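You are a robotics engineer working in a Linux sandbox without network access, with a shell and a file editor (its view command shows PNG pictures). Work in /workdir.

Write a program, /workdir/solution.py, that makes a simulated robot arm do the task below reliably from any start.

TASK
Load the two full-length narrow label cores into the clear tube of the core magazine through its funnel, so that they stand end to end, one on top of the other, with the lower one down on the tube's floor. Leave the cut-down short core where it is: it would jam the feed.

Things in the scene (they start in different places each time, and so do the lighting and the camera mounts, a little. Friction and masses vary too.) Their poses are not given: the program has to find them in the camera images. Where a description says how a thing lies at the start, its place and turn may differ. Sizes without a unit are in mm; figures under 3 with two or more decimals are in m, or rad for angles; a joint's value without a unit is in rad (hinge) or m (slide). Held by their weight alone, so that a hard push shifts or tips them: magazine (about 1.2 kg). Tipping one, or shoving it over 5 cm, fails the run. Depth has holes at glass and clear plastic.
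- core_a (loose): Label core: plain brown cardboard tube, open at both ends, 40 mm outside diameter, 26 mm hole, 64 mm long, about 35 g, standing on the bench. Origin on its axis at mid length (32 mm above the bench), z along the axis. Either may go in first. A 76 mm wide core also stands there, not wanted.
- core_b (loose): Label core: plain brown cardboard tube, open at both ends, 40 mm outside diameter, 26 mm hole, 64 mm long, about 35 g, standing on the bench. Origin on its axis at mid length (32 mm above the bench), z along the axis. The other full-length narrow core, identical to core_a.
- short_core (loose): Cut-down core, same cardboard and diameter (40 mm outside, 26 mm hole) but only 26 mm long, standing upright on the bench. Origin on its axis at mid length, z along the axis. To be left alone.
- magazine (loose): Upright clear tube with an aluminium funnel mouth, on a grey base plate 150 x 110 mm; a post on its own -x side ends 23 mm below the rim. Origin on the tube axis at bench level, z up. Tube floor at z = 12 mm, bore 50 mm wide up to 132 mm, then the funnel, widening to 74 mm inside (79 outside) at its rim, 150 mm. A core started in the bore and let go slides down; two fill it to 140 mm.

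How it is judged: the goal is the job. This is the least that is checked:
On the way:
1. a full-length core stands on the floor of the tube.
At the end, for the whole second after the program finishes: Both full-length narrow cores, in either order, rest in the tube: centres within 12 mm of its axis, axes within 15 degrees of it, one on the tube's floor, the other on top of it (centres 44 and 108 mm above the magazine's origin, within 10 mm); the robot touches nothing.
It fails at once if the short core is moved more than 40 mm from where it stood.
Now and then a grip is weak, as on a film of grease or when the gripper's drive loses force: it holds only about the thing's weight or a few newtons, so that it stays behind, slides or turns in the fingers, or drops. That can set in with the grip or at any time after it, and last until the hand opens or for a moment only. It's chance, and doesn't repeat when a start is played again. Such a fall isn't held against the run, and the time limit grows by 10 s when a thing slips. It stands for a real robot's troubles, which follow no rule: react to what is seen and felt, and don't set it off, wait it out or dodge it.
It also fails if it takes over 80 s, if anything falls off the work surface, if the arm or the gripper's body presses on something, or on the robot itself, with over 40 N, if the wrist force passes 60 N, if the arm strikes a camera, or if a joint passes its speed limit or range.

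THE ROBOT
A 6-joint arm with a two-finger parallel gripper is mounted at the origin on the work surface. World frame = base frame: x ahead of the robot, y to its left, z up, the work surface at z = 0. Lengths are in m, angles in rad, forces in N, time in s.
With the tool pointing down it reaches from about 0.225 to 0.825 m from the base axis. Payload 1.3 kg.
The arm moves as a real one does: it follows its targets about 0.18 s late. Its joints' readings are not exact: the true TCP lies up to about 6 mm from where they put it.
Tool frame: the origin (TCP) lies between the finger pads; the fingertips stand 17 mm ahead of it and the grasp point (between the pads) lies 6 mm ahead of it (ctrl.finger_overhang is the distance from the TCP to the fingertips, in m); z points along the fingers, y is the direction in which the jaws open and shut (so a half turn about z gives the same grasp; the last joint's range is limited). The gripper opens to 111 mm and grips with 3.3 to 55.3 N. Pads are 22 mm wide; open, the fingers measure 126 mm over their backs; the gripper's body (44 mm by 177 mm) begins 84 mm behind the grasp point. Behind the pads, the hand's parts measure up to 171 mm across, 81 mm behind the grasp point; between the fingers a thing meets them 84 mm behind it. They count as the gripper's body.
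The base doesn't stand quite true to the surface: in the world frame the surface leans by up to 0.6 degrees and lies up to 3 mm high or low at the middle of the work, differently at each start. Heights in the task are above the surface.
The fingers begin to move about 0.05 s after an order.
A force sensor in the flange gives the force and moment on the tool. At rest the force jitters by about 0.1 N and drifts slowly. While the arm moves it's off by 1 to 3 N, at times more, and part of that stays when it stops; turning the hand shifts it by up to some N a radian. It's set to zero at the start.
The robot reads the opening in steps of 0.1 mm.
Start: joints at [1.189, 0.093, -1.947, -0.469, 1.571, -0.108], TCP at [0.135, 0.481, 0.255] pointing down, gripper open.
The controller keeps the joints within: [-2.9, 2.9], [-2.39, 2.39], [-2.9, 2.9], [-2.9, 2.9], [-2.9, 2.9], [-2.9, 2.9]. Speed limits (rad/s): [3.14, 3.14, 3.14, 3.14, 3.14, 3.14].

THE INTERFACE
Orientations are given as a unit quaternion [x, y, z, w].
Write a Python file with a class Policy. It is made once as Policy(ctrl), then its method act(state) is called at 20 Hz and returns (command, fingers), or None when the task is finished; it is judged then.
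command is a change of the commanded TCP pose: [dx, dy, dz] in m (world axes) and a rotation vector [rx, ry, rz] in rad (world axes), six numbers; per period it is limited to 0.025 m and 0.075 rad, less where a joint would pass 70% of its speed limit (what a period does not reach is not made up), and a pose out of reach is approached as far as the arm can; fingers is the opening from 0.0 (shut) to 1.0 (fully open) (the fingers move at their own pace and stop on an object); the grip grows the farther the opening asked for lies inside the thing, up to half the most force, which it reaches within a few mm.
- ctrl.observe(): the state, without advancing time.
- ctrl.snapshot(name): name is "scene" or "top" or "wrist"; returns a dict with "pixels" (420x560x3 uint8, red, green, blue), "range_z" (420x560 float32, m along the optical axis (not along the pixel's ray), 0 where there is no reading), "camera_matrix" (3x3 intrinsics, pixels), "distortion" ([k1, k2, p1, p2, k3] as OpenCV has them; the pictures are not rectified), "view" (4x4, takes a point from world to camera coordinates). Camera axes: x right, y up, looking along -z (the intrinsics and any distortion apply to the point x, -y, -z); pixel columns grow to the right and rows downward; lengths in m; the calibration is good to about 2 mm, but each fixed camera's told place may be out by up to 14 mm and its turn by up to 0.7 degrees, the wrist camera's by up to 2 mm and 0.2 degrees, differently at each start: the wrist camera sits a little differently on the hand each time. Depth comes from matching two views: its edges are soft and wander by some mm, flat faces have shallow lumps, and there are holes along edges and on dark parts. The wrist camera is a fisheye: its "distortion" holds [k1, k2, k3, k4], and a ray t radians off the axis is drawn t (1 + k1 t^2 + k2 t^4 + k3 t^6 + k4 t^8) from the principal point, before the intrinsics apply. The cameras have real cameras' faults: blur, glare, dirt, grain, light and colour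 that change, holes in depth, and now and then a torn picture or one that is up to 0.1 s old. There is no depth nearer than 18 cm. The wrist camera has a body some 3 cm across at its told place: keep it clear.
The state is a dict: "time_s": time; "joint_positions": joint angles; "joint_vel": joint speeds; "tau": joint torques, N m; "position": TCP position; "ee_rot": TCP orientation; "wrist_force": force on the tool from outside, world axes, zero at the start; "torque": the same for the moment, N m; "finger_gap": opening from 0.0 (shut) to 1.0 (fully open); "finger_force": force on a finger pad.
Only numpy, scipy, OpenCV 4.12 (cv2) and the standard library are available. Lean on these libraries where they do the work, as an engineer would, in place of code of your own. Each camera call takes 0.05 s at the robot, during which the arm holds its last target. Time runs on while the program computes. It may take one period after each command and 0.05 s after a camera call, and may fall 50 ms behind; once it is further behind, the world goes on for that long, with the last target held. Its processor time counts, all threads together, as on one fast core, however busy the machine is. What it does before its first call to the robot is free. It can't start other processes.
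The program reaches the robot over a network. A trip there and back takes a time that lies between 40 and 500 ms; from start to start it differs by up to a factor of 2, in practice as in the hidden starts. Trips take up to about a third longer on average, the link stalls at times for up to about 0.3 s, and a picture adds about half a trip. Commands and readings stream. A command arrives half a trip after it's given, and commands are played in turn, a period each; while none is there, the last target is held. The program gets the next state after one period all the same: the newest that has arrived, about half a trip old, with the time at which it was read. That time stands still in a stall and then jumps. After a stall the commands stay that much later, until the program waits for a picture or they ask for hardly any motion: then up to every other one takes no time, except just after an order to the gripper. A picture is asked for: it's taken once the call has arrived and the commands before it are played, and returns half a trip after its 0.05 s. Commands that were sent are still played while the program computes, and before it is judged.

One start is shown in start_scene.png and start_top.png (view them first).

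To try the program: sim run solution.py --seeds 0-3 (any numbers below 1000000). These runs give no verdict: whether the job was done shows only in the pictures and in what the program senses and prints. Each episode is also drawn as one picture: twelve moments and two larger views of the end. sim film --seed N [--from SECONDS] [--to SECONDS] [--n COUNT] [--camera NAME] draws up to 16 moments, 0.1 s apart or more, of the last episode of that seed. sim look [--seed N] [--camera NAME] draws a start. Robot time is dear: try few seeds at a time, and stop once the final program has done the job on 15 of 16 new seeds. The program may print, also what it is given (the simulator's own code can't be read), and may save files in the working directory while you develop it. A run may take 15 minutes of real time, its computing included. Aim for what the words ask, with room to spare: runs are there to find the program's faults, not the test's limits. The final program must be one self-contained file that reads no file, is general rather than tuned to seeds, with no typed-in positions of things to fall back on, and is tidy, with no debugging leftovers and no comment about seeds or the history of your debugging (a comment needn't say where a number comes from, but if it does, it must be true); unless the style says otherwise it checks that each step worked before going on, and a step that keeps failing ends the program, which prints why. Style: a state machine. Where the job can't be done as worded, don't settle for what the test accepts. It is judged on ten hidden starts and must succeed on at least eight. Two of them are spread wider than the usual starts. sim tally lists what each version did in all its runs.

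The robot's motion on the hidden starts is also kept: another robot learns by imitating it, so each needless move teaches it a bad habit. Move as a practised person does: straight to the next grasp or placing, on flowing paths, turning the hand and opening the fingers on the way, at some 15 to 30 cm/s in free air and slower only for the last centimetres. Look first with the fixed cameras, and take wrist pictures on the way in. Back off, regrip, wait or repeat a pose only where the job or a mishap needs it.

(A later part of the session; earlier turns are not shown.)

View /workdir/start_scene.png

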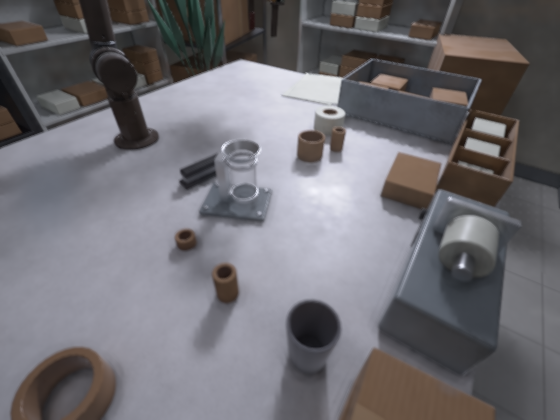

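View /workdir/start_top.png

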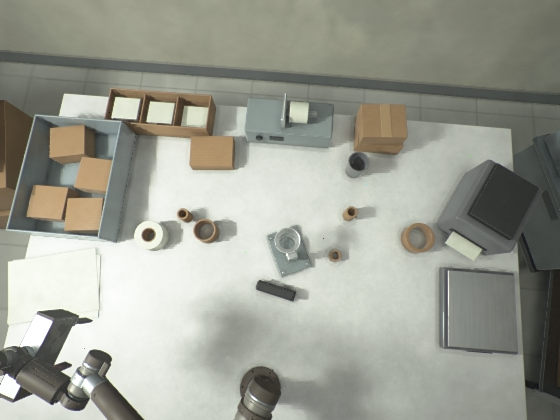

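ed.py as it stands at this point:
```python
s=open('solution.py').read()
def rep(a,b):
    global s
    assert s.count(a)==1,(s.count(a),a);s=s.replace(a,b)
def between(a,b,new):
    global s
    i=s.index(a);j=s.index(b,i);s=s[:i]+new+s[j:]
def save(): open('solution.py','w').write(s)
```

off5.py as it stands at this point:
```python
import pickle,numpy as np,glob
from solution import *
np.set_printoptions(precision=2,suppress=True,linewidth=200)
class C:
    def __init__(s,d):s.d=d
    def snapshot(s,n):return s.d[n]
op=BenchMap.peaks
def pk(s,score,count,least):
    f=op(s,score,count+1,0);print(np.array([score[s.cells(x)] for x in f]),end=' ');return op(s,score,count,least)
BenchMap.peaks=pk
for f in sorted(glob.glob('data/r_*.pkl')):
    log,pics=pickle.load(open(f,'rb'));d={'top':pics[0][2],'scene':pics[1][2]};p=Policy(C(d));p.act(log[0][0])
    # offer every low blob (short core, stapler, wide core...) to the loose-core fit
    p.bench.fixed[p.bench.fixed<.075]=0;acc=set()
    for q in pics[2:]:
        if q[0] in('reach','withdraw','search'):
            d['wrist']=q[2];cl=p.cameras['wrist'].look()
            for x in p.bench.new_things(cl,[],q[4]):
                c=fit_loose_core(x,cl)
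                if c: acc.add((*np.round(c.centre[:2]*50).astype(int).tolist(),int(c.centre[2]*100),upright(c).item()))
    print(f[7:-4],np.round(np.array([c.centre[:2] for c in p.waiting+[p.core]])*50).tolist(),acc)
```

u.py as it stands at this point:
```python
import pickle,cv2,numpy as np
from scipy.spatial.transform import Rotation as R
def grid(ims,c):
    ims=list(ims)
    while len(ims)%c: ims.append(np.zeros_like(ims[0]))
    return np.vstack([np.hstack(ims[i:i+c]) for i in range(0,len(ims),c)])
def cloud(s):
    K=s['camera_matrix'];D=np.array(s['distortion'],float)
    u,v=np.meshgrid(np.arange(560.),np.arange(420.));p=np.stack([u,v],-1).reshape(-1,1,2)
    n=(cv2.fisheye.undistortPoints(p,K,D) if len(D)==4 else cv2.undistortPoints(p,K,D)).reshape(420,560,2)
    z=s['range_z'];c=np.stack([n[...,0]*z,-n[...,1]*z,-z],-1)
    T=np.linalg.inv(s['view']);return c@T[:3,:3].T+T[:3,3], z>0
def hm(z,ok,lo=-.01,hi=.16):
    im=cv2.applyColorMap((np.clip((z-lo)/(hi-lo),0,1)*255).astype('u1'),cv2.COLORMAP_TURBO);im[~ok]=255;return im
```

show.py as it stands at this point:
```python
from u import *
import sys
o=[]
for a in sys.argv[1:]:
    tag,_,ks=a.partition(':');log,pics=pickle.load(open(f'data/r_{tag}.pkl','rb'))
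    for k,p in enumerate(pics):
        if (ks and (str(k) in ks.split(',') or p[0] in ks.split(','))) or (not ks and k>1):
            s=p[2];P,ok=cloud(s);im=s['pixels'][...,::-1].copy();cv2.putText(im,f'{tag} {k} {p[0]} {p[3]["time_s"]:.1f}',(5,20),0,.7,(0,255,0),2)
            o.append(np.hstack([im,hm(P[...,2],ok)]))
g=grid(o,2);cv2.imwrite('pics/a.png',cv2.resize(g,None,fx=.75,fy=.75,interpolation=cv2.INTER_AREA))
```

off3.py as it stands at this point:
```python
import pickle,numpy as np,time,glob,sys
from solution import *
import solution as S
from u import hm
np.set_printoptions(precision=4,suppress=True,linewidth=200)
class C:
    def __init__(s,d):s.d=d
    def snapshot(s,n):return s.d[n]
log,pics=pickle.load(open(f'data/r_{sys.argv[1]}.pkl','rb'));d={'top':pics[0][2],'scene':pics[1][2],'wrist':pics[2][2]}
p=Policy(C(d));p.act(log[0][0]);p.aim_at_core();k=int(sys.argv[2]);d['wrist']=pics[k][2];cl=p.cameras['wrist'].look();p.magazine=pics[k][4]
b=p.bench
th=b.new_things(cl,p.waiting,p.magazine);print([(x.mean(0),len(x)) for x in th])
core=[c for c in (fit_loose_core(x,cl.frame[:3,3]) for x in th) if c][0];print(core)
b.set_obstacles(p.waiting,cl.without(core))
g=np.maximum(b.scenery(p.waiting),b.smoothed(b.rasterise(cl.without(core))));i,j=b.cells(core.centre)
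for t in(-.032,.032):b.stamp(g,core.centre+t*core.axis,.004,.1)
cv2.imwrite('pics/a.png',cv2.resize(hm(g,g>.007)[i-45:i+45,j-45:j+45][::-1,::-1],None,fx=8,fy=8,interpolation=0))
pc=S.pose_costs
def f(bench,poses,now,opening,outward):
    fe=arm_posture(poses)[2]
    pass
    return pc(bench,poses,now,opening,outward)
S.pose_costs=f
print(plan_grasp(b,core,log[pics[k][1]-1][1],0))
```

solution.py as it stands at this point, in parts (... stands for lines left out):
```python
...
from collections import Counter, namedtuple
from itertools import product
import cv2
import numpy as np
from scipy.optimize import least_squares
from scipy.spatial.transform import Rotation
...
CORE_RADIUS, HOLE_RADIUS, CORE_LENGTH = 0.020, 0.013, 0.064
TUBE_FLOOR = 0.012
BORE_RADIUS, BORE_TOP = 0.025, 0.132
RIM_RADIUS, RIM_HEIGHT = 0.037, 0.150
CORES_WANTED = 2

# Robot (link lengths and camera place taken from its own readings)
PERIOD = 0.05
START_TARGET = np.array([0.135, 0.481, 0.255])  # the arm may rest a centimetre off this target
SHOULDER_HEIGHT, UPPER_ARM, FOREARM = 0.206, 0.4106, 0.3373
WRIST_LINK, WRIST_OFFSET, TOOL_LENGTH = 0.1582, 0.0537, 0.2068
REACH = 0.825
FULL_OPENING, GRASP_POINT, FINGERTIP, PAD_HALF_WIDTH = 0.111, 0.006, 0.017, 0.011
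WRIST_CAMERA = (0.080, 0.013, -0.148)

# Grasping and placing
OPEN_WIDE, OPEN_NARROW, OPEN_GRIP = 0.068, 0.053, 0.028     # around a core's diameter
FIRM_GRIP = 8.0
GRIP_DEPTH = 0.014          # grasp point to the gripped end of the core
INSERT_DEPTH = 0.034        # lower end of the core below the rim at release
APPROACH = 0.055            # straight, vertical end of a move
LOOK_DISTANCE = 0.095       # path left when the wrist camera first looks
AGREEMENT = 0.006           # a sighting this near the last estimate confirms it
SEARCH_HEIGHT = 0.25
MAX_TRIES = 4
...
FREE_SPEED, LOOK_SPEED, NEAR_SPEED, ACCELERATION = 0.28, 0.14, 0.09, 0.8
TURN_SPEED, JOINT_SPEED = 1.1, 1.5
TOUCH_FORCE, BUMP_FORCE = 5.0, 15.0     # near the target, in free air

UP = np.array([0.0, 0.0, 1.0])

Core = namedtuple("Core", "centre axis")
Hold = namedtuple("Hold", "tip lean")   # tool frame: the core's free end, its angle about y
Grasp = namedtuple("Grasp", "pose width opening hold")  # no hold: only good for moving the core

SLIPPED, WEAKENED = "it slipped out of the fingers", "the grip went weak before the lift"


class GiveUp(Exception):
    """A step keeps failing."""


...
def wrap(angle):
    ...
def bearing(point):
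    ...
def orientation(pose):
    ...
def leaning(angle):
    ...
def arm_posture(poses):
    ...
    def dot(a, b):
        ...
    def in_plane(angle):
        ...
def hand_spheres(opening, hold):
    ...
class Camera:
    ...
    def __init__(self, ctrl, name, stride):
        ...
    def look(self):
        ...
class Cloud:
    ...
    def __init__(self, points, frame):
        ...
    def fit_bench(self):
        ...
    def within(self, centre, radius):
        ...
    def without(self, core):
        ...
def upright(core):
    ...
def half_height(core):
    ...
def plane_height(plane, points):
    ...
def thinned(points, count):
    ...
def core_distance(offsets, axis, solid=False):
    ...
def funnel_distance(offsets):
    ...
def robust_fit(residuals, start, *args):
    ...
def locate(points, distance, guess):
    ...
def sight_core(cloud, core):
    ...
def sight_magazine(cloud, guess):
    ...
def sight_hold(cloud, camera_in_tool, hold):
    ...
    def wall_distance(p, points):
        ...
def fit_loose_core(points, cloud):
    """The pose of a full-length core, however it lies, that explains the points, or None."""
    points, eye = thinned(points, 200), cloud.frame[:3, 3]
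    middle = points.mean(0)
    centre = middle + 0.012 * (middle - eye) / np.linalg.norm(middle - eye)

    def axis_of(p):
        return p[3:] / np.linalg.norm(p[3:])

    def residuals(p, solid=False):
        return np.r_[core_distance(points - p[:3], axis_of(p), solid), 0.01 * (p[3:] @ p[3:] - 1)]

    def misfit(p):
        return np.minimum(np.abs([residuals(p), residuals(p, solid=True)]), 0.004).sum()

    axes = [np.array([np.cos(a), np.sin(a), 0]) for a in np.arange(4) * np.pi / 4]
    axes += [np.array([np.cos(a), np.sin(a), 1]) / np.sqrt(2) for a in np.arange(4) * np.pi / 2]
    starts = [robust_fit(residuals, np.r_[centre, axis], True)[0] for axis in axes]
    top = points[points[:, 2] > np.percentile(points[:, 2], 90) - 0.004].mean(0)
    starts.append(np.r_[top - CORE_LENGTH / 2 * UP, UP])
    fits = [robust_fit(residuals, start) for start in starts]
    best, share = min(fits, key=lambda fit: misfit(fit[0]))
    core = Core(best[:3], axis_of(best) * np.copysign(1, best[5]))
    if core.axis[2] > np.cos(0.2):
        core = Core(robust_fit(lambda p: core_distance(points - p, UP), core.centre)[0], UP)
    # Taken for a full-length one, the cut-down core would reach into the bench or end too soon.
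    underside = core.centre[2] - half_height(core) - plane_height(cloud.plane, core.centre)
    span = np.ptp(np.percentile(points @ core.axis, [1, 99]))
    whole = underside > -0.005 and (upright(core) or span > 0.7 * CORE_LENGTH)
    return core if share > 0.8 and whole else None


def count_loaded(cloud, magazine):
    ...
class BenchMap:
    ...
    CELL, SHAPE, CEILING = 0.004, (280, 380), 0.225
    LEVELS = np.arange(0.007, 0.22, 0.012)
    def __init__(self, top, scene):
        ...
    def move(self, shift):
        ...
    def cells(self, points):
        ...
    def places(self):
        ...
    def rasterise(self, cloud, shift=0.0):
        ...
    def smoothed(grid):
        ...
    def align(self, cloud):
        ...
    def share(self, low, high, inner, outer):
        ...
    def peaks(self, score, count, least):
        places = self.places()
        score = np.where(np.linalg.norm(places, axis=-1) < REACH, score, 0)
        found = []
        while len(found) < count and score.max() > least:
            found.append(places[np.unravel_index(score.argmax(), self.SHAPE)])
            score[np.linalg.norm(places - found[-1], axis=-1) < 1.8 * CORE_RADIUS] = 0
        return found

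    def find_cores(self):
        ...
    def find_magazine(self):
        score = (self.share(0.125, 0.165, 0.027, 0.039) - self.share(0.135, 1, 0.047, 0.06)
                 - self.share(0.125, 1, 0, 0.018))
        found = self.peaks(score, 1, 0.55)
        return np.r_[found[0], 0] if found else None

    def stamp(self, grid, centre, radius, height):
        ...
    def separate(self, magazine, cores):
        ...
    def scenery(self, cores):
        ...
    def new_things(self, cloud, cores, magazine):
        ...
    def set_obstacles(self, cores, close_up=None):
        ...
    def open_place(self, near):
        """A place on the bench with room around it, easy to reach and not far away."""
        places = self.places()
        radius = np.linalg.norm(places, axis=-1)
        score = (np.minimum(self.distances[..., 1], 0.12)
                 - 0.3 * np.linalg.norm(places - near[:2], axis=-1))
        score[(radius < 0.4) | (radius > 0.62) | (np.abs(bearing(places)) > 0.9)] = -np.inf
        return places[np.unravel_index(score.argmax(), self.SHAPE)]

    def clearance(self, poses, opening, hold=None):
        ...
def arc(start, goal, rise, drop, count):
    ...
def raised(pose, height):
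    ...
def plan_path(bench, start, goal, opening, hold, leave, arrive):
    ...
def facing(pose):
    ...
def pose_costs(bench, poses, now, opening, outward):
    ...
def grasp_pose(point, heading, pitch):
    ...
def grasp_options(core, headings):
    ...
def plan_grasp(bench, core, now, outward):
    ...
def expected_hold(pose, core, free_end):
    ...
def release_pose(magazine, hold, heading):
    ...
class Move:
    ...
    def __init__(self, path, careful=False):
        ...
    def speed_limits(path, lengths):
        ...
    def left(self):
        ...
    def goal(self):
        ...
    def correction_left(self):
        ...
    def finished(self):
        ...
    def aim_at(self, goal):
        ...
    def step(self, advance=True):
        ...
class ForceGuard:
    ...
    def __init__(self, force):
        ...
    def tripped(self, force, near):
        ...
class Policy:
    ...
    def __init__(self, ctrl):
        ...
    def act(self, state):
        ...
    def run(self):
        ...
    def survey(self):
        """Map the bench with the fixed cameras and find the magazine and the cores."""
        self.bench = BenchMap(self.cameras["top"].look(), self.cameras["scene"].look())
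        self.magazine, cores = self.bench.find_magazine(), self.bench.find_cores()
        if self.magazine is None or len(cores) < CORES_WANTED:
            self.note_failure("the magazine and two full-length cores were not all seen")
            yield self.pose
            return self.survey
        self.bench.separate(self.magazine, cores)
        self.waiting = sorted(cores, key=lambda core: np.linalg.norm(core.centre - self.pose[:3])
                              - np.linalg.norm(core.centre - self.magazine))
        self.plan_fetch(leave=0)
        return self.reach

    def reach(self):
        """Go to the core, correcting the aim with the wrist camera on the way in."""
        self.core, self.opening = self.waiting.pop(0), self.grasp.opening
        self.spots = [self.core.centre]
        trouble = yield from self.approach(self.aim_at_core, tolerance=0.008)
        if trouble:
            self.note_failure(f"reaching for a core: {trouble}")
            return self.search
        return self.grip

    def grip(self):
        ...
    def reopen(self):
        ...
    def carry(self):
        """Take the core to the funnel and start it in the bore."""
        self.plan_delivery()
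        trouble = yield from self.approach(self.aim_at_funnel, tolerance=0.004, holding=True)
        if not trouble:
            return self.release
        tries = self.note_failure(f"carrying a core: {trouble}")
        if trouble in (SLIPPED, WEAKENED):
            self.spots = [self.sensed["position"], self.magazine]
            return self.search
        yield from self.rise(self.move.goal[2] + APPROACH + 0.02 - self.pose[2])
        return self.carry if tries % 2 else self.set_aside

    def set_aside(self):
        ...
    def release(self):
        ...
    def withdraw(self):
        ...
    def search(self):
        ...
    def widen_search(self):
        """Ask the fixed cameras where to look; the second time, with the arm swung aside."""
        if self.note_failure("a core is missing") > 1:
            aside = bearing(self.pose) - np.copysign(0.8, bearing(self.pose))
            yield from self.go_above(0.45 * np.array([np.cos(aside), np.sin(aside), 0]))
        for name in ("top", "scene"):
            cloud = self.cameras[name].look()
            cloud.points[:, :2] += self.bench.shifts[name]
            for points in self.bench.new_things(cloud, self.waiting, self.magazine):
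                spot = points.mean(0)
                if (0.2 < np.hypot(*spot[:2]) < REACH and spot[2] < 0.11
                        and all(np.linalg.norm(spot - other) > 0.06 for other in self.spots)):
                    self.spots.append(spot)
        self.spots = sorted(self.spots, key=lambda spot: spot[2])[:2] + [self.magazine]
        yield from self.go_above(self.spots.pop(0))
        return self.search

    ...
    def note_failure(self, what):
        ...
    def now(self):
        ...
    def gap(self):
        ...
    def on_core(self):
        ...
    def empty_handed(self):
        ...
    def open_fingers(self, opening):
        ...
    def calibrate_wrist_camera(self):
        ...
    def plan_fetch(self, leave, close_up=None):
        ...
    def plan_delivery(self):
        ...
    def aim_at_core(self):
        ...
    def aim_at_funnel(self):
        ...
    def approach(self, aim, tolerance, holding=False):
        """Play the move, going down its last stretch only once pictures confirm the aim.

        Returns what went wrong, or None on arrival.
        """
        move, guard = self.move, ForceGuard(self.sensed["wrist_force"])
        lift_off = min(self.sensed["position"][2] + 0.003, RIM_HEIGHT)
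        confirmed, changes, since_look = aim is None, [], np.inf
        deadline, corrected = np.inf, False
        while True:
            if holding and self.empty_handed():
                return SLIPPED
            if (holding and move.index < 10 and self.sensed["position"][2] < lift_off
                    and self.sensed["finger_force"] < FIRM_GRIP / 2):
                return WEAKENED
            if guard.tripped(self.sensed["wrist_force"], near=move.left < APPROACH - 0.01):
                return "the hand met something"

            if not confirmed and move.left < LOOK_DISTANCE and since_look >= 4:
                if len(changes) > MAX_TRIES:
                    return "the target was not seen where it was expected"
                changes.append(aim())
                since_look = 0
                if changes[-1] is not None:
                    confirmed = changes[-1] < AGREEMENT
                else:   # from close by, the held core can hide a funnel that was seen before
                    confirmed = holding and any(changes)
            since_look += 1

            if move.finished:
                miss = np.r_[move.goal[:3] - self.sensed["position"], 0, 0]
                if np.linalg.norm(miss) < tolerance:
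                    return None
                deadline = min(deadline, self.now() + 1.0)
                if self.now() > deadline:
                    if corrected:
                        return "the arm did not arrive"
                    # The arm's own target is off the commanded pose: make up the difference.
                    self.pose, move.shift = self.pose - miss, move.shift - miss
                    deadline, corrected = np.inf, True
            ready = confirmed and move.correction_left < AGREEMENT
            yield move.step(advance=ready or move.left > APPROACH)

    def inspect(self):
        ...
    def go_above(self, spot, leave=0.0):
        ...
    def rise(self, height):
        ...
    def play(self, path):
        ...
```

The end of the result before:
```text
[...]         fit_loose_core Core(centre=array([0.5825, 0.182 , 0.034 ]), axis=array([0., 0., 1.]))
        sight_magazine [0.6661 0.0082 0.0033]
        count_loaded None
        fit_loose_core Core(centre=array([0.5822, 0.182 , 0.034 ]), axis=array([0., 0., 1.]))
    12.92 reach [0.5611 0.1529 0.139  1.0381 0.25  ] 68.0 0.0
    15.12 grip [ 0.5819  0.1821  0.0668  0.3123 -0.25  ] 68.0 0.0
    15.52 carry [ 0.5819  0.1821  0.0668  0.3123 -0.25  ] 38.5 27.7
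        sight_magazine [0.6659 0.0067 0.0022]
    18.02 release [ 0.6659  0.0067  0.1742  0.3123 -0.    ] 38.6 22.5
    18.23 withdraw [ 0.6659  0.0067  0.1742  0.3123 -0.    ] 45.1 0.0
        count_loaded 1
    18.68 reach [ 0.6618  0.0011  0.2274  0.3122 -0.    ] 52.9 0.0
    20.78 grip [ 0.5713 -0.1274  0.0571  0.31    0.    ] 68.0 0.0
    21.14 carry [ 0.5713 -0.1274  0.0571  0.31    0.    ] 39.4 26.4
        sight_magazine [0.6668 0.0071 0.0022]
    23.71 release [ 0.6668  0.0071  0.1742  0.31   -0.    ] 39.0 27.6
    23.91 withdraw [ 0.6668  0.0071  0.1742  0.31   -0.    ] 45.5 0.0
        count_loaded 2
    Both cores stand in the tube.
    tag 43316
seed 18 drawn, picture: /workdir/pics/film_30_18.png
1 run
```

```bash
cd /workdir; python3 - <<'E'
from ed import *
rep("self.share(0.135, 1, 0.047, 0.06)","self.share(0.085, 1, 0.054, 0.075)")
rep('''    whole = underside > -0.005 and (upright(core) or span > 0.7 * CORE_LENGTH)
    return core if share > 0.8 and whole else None''','''    whole = underside > -0.005 and (upright(core) or span > 0.7 * CORE_LENGTH)
    resting = underside < 0.02 or underside > BORE_TOP - 0.04    # on the bench or in the funnel
    return core if share > 0.8 and whole and resting else None''')
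rep('''SLIPPED, WEAKENED = "it slipped out of the fingers", "the grip went weak before the lift"''','''SLIPPED = "it slipped out of the fingers"
WEAKENED = "the grip went weak before the lift"
TOUCHED = "the hand met something"''')
rep('return "the hand met something"','return TOUCHED')
rep("        tries = self.note_failure(","        self.note_failure(")
rep("return self.carry if tries % 2 else self.set_aside","return self.set_aside if trouble == TOUCHED else self.carry")
save()
E
sed -i '/# offer every/,$d' off5.py; echo "    print(f[7:-4],p.magazine-pics[-1][4])" >> off5.py; OMP_NUM_THREADS=1 python3 off5.py
```

```text
[0.93 0.48] [0.87 0.86 0.52] 11482 [-0.  0.  0.]
[0.85 0.59] [0.92 0.85 0.48] 12039 [ 0.01 -0.01  0.  ]
[0.81 0.5 ] [0.83 0.79 0.52] 19200 [ 0. -0.  0.]
[0.84 0.57] [0.92 0.87 0.53] 2959 [-0.  0. -0.]
[0.87 0.46] [0.93 0.9  0.55] 30934 [-0.01  0.01  0.  ]
[0.83 0.51] [0.9 0.8 0.5] 31876 [ 0.  0. -0.]
[0.89 0.61] [0.98 0.92 0.53] 3765 [ 0. -0.  0.]
[0.86 0.57] [0.83 0.82 0.48] 41312 [ 0.01 -0.   -0.  ]
[0.85 0.5 ] [0.83 0.75 0.51] 43316 [-0.03 -0.01 -0.  ]
[0.83 0.68] [0.92 0.92 0.51] 50284 [-0. -0.  0.]
[0.79 0.65] [0.97 0.85 0.53] 50618 [-0. -0.  0.]
[0.84 0.35] [0.92 0.86 0.55] 5925 [-0.   -0.01  0.  ]
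[0.9  0.57] [0.93 0.86 0.57] 61040 [-0.01  0.01  0.  ]
[0.84 0.7 ] [0.93 0.85 0.54] 68904 [-0.   -0.01  0.  ]
[0.81 0.24] [0.88 0.86 0.52] 72452 [ 0. -0.  0.]
[0.91 0.41] [0.92 0.85 0.51] 77633 [-0.01 -0.   -0.  ]
[0.83 0.39] [0.9  0.9  0.51] 82060 [-0.01 -0.   -0.  ]
[0.86 0.6 ] [0.87 0.85 0.52] 95708 [-0. -0. -0.]
[0.88 0.53] [0.86 0.83 0.48] 98716 [-0.   -0.01 -0.  ]
```

```bash
cd /workdir; cat > off6.py <<'E'
import pickle,numpy as np,glob
from solution import *
from u import hm,grid
class C:
    def __init__(s,d):s.d=d
    def snapshot(s,n):return s.d[n]
op=BenchMap.peaks;o=[]
def pk(s,score,count,least):
    f=op(s,score,count+1,0)
    if count==1:
        for x in f:
            i,j=s.cells(x);g=s.raw[i-25:i+25,j-25:j+25][::-1,::-1];im=cv2.resize(hm(g,g>=0),None,fx=5,fy=5,interpolation=0);cv2.putText(im,f'{x.round(2)} {score[i,j]:.2f}',(3,15),0,.5,(0,0,0),2);o.append(im)
    return op(s,score,count,least)
BenchMap.peaks=pk
for t in(68904,50284,50618,3765,95708,12039):
    log,pics=pickle.load(open(f'data/r_{t}.pkl','rb'));d={'top':pics[0][2],'scene':pics[1][2]};p=Policy(C(d));p.act(log[0][0])
cv2.imwrite('pics/a.png',grid(o,6))
E
python3 off6.py
```

View /workdir/pics/a.png

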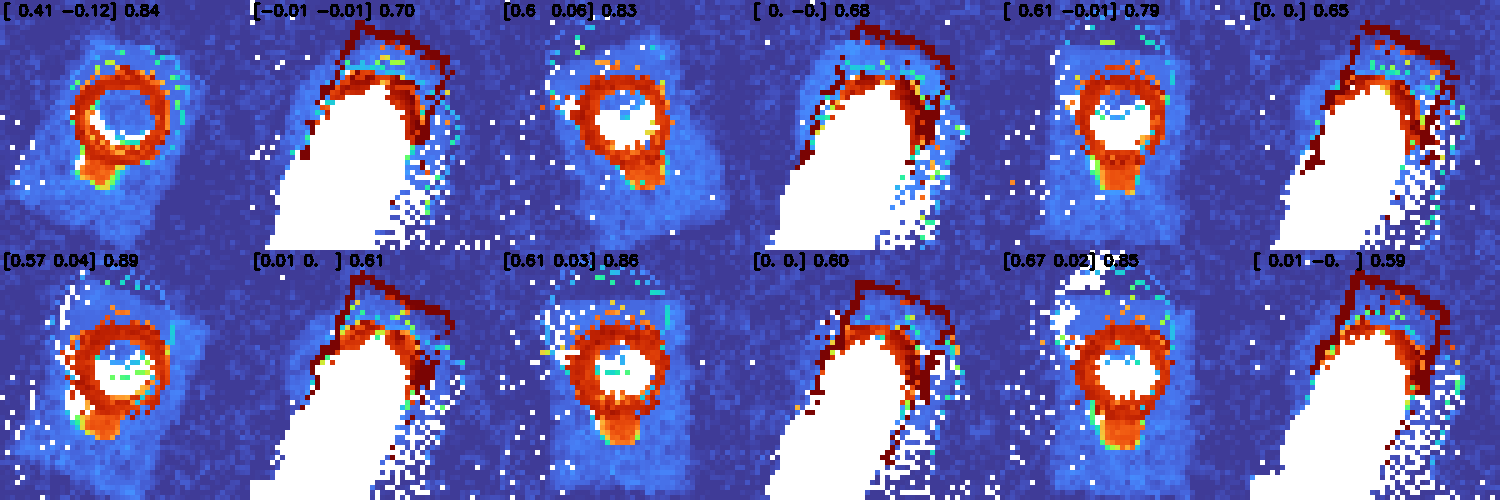

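```bash
cd /workdir; python3 - <<'E'
from ed import *
rep("REACH = 0.825\n","NEAREST, REACH = 0.225, 0.825\n")
rep("        score = np.where(np.linalg.norm(places, axis=-1) < REACH, score, 0)\n","        radius = np.linalg.norm(places, axis=-1)\n        score = np.where((radius > NEAREST) & (radius < REACH), score, 0)\n")
rep("0.2 < np.hypot(*spot","NEAREST < np.hypot(*spot")
save()
E
OMP_NUM_THREADS=1 python3 off5.py | cut -c1-12 | sort -k2 | tail -3; awk 'length>100' solution.py; sim run solution.py --seeds 100-107
```

```text
[0.87 0.19] 
[0.85 0.2 ] 
[0.88 0.21] 
seed 100: ran (15.77 s, 0.12 s of it while the program computed)
  peaks (forces smoothed over 0.04 s; joint_speed as a share of its limit): {'wrist_N': 2.17, 'joint_speed': 0.19}
  printed:
    Both cores stand in the tube.
seed 101: ran (15.97 s, 0.14 s of it while the program computed)
  peaks (forces smoothed over 0.04 s; joint_speed as a share of its limit): {'wrist_N': 2.34, 'joint_speed': 0.22}
  printed:
    Both cores stand in the tube.
seed 102: ran (15.45 s, 0.12 s of it while the program computed)
  peaks (forces smoothed over 0.04 s; joint_speed as a share of its limit): {'wrist_N': 1.98, 'joint_speed': 0.21}
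  printed:
    Both cores stand in the tube.
seed 103: ran (17.27 s, 0.12 s of it while the program computed)
  peaks (forces smoothed over 0.04 s; joint_speed as a share of its limit): {'wrist_N': 2.19, 'joint_speed': 0.27}
  printed:
    Both cores stand in the tube.
seed 104: ran (15.88 s, 0.11 s of it while the program computed)
  peaks (forces smoothed over 0.04 s; joint_speed as a share of its limit): {'wrist_N': 2.32, 'joint_speed': 0.21}
  printed:
    Both cores stand in the tube.
seed 105: ran (14.89 s, 0.1 s of it while the program computed)
  peaks (forces smoothed over 0.04 s; joint_speed as a share of its limit): {'wrist_N': 3.11, 'joint_speed': 0.22}
  printed:
    Both cores stand in the tube.
seed 106: ran (15.22 s, 0.09 s of it while the program computed)
  peaks (forces smoothed over 0.04 s; joint_speed as a share of its limit): {'wrist_N': 3.48, 'joint_speed': 0.27}
  printed:
    Both cores stand in the tube.
seed 107: ran (15.19 s, 0.1 s of it while the program computed)
  peaks (forces smoothed over 0.04 s; joint_speed as a share of its limit): {'wrist_N': 2.62, 'joint_speed': 0.29}
  printed:
    Both cores stand in the tube.
seed 100 drawn, picture: /workdir/pics/film_38_100.png
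seed 101 drawn, picture: /workdir/pics/film_38_101.png
seed 102 drawn, picture: /workdir/pics/film_38_102.png
seed 103 drawn, picture: /workdir/pics/film_38_103.png
seed 104 drawn, picture: /workdir/pics/film_38_104.png
seed 105 drawn, picture: /workdir/pics/film_38_105.png
seed 106 drawn, picture: /workdir/pics/film_38_106.png
seed 107 drawn, picture: /workdir/pics/film_38_107.png
8 run
```

```bash
cd /workdir; sim run solution.py --seeds 108-115 | grep -v drawn; cat > ends.py <<'E'
from u import *
import glob
o=[]
for s in range(100,116):
    im=cv2.imread(sorted(glob.glob(f'pics/film_*_{s}.png'))[-1])
    a=np.hstack([im[0:225,0:300],im[450:675,900:1200]]);a=np.hstack([a,cv2.resize(im[800:1025,170:400],(230,225))]);cv2.putText(a,str(s),(5,215),0,.7,(0,255,0),2);o.append(a)
cv2.imwrite('pics/a.png',grid(o[:8],2));cv2.imwrite('pics/b.png',grid(o[8:],2))
E
python3 ends.py
```

View /workdir/pics/a.png

View /workdir/pics/b.png

```text
seed 108: ran (15.66 s, 0.12 s of it while the program computed)
  peaks (forces smoothed over 0.04 s; joint_speed as a share of its limit): {'wrist_N': 2.49, 'joint_speed': 0.19}
  printed:
    Both cores stand in the tube.
seed 109: ran (17.63 s, 0.12 s of it while the program computed)
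  peaks (forces smoothed over 0.04 s; joint_speed as a share of its limit): {'wrist_N': 2.65, 'joint_speed': 0.24}
  printed:
    Both cores stand in the tube.
seed 110: ran (16.18 s, 0.13 s of it while the program computed)
  peaks (forces smoothed over 0.04 s; joint_speed as a share of its limit): {'wrist_N': 2.43, 'joint_speed': 0.21}
  printed:
    Both cores stand in the tube.
seed 111: ran (16.49 s, 0.13 s of it while the program computed)
  peaks (forces smoothed over 0.04 s; joint_speed as a share of its limit): {'wrist_N': 2.32, 'joint_speed': 0.26}
  printed:
    Both cores stand in the tube.
seed 112: ran (16.05 s, 0.09 s of it while the program computed)
  peaks (forces smoothed over 0.04 s; joint_speed as a share of its limit): {'wrist_N': 2.14, 'joint_speed': 0.21}
  printed:
    Both cores stand in the tube.
seed 113: ran (15.77 s, 0.1 s of it while the program computed)
  peaks (forces smoothed over 0.04 s; joint_speed as a share of its limit): {'wrist_N': 2.48, 'joint_speed': 0.18}
  printed:
    Both cores stand in the tube.
seed 114: ran (16.3 s, 0.12 s of it while the program computed)
  peaks (forces smoothed over 0.04 s; joint_speed as a share of its limit): {'wrist_N': 2.11, 'joint_speed': 0.24}
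  printed:
    Both cores stand in the tube.
seed 115: ran (16.42 s, 0.12 s of it while the program computed)
  peaks (forces smoothed over 0.04 s; joint_speed as a share of its limit): {'wrist_N': 2.36, 'joint_speed': 0.19}
  printed:
    Both cores stand in the tube.
8 run
```

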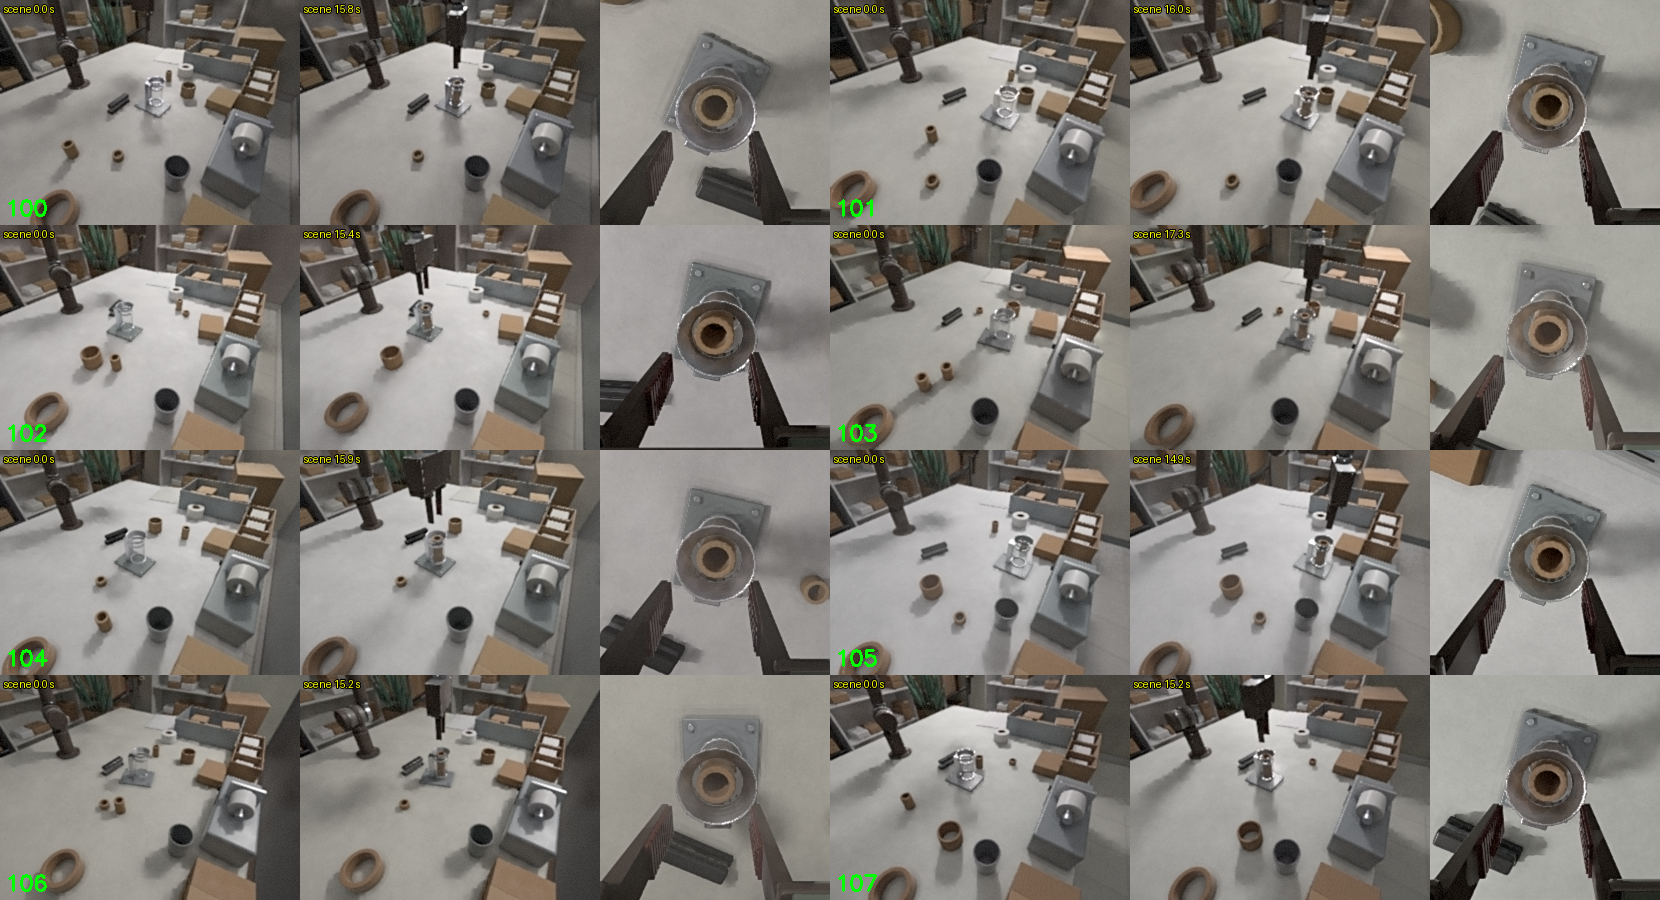

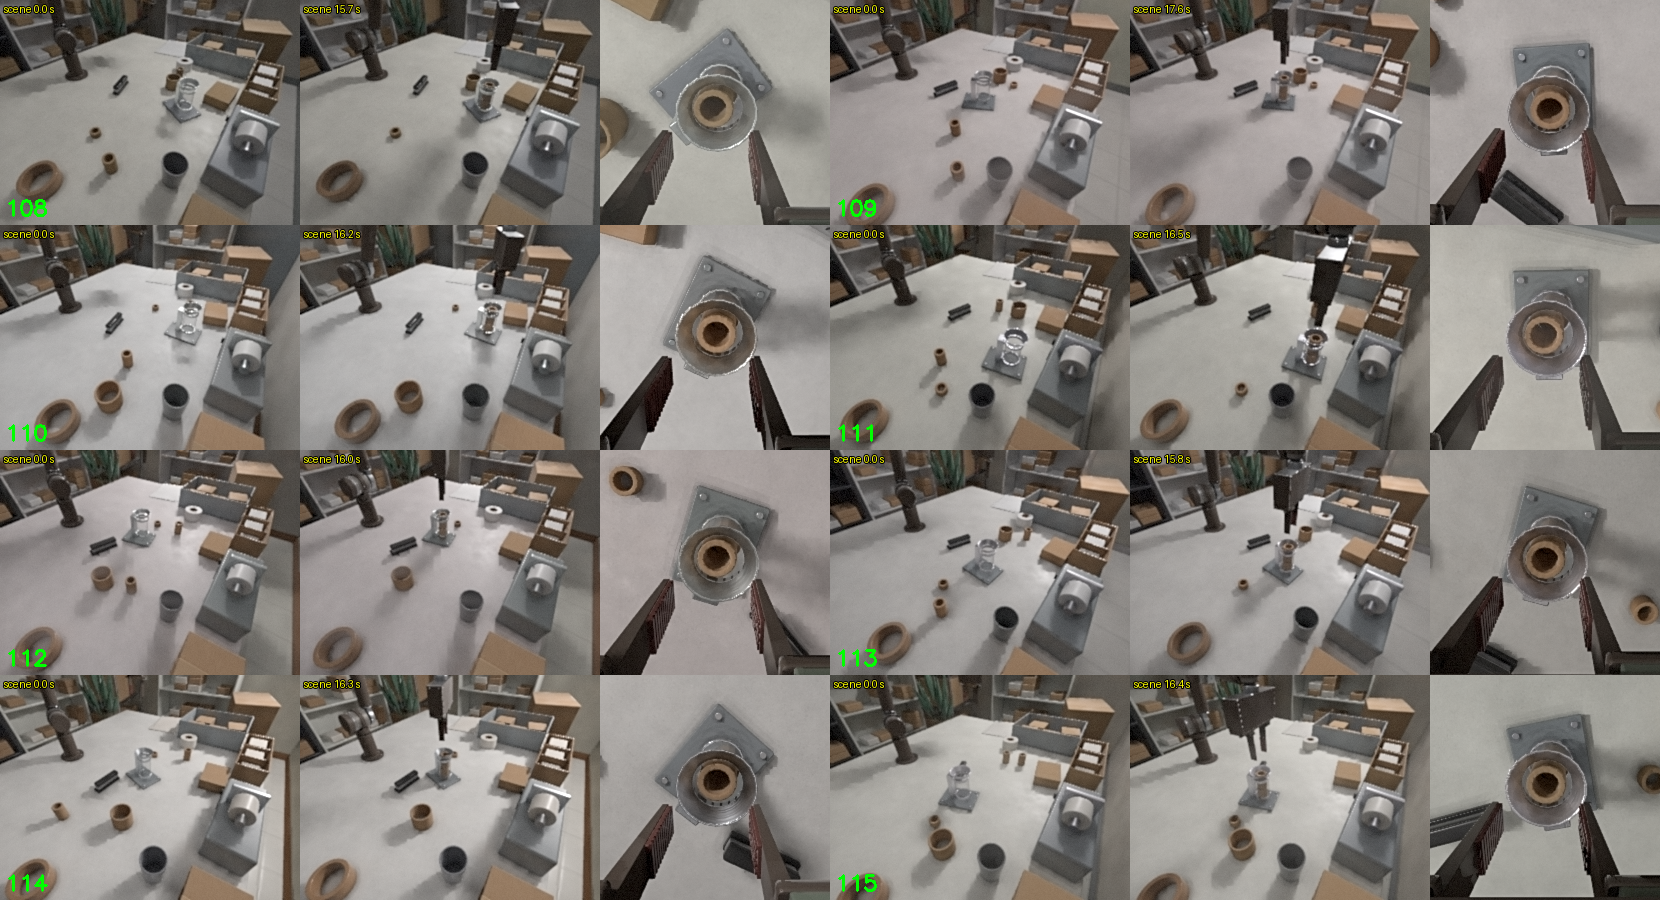

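```bash
cd /workdir; sed -i 's/cl.frame\[:3,3\]/cl/' off3.py; python3 - <<'E'
import pickle,subprocess
for t in(50618,98716,30934,19200,72452):
    _,p=pickle.load(open(f'data/r_{t}.pkl','rb'));k=[i for i in range(len(p)-1) if p[i][0]=='search' and p[i+1][0]=='reach'][0]
    r=subprocess.run(['python3','off3.py',str(t),str(k)],capture_output=True,text=True);print(t,[l[:110] for l in r.stdout.splitlines()[1:]],r.stderr[-100:])
E
sim tally; grep -n -i -E "seed|debug|open\(|pickle" solution.py; mkdir -p dev_files; mv cap.py ex1.py per.py u.py v.py v2.py off*.py show.py ends.py ed.py mk.py hook.py dev.py data dev_files/; ls
```

```text
50618 ['Core(centre=array([0.6155, 0.0061, 0.1513]), axis=array([0.0109, 0.7881, 0.6155]))', 'Grasp(pose=array([ 0.6157,  0.0229,  0.1768, -1.5847, -0.4539]), width=0.04, opening=0.068, hold=Hold(tip=arra'] 
98716 ['Core(centre=array([0.5785, 0.0251, 0.1513]), axis=array([0.1312, 0.661 , 0.7388]))', 'Grasp(pose=array([ 0.5813,  0.0391,  0.1792, -1.7668, -0.3697]), width=0.04, opening=0.068, hold=Hold(tip=arra'] 
30934 ['Core(centre=array([ 0.5273, -0.1786,  0.0189]), axis=array([-0.9903,  0.1386,  0.0018]))', 'Grasp(pose=array([ 0.5065, -0.1757,  0.0261, -0.1391, -0.523 ]), width=0.04, opening=0.053, hold=Hold(tip=arra'] 
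19200 ['Core(centre=array([0.6824, 0.0906, 0.0178]), axis=array([-0.3238, -0.9461,  0.001 ]))', 'Grasp(pose=array([ 0.6896,  0.1116,  0.024 , -1.9005, -0.7859]), width=0.04, opening=0.068, hold=Hold(tip=arra'] 
72452 ['Core(centre=array([0.5665, 0.2772, 0.0326]), axis=array([0., 0., 1.]))', 'Grasp(pose=array([0.5665, 0.2772, 0.0566, 0.7   , 0.    ]), width=0.04, opening=0.068, hold=Hold(tip=array([ 0'] 
version 1, cap.py: 6 runs, on seeds 0-5; peak wrist force 2 N, highest fall 0 mm
version 2, ex1.py: 3 runs, on seeds 0-2; peak wrist force 4 N, highest fall 161 mm
version 3, dev.py: 3 runs, on seeds 0-2; peak wrist force 4 N, highest fall 81 mm
version 4, dev.py: 3 runs, on seeds 3-5; peak wrist force 3 N, highest fall 78 mm
version 5, dev.py: 2 runs, on seeds 6-7; peak wrist force 7 N, highest fall 119 mm
version 6, dev.py: 4 runs, on seeds 7-10; peak wrist force 3 N, highest fall 122 mm
version 7, dev.py: 2 runs, on seeds 11-12; peak wrist force 18 N, highest fall 81 mm
version 8, dev.py: 4 runs, on seeds 13-16; peak wrist force 4 N, highest fall 116 mm
version 9, dev.py: 1 runs, on seeds 12; peak wrist force 3 N, highest fall 67 mm
version 10, dev.py: 1 runs, on seeds 17; peak wrist force 3 N, highest fall 82 mm
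version 11, dev.py: 1 runs, on seeds 18; peak wrist force 13 N, highest fall 74 mm
version 12, solution.py as it stands: 16 runs, on seeds 100-115; peak wrist force 4 N, highest fall 81 mm
784:    def reopen(self):
dev_files
pics
solution.py
start_scene.png
start_top.png
```

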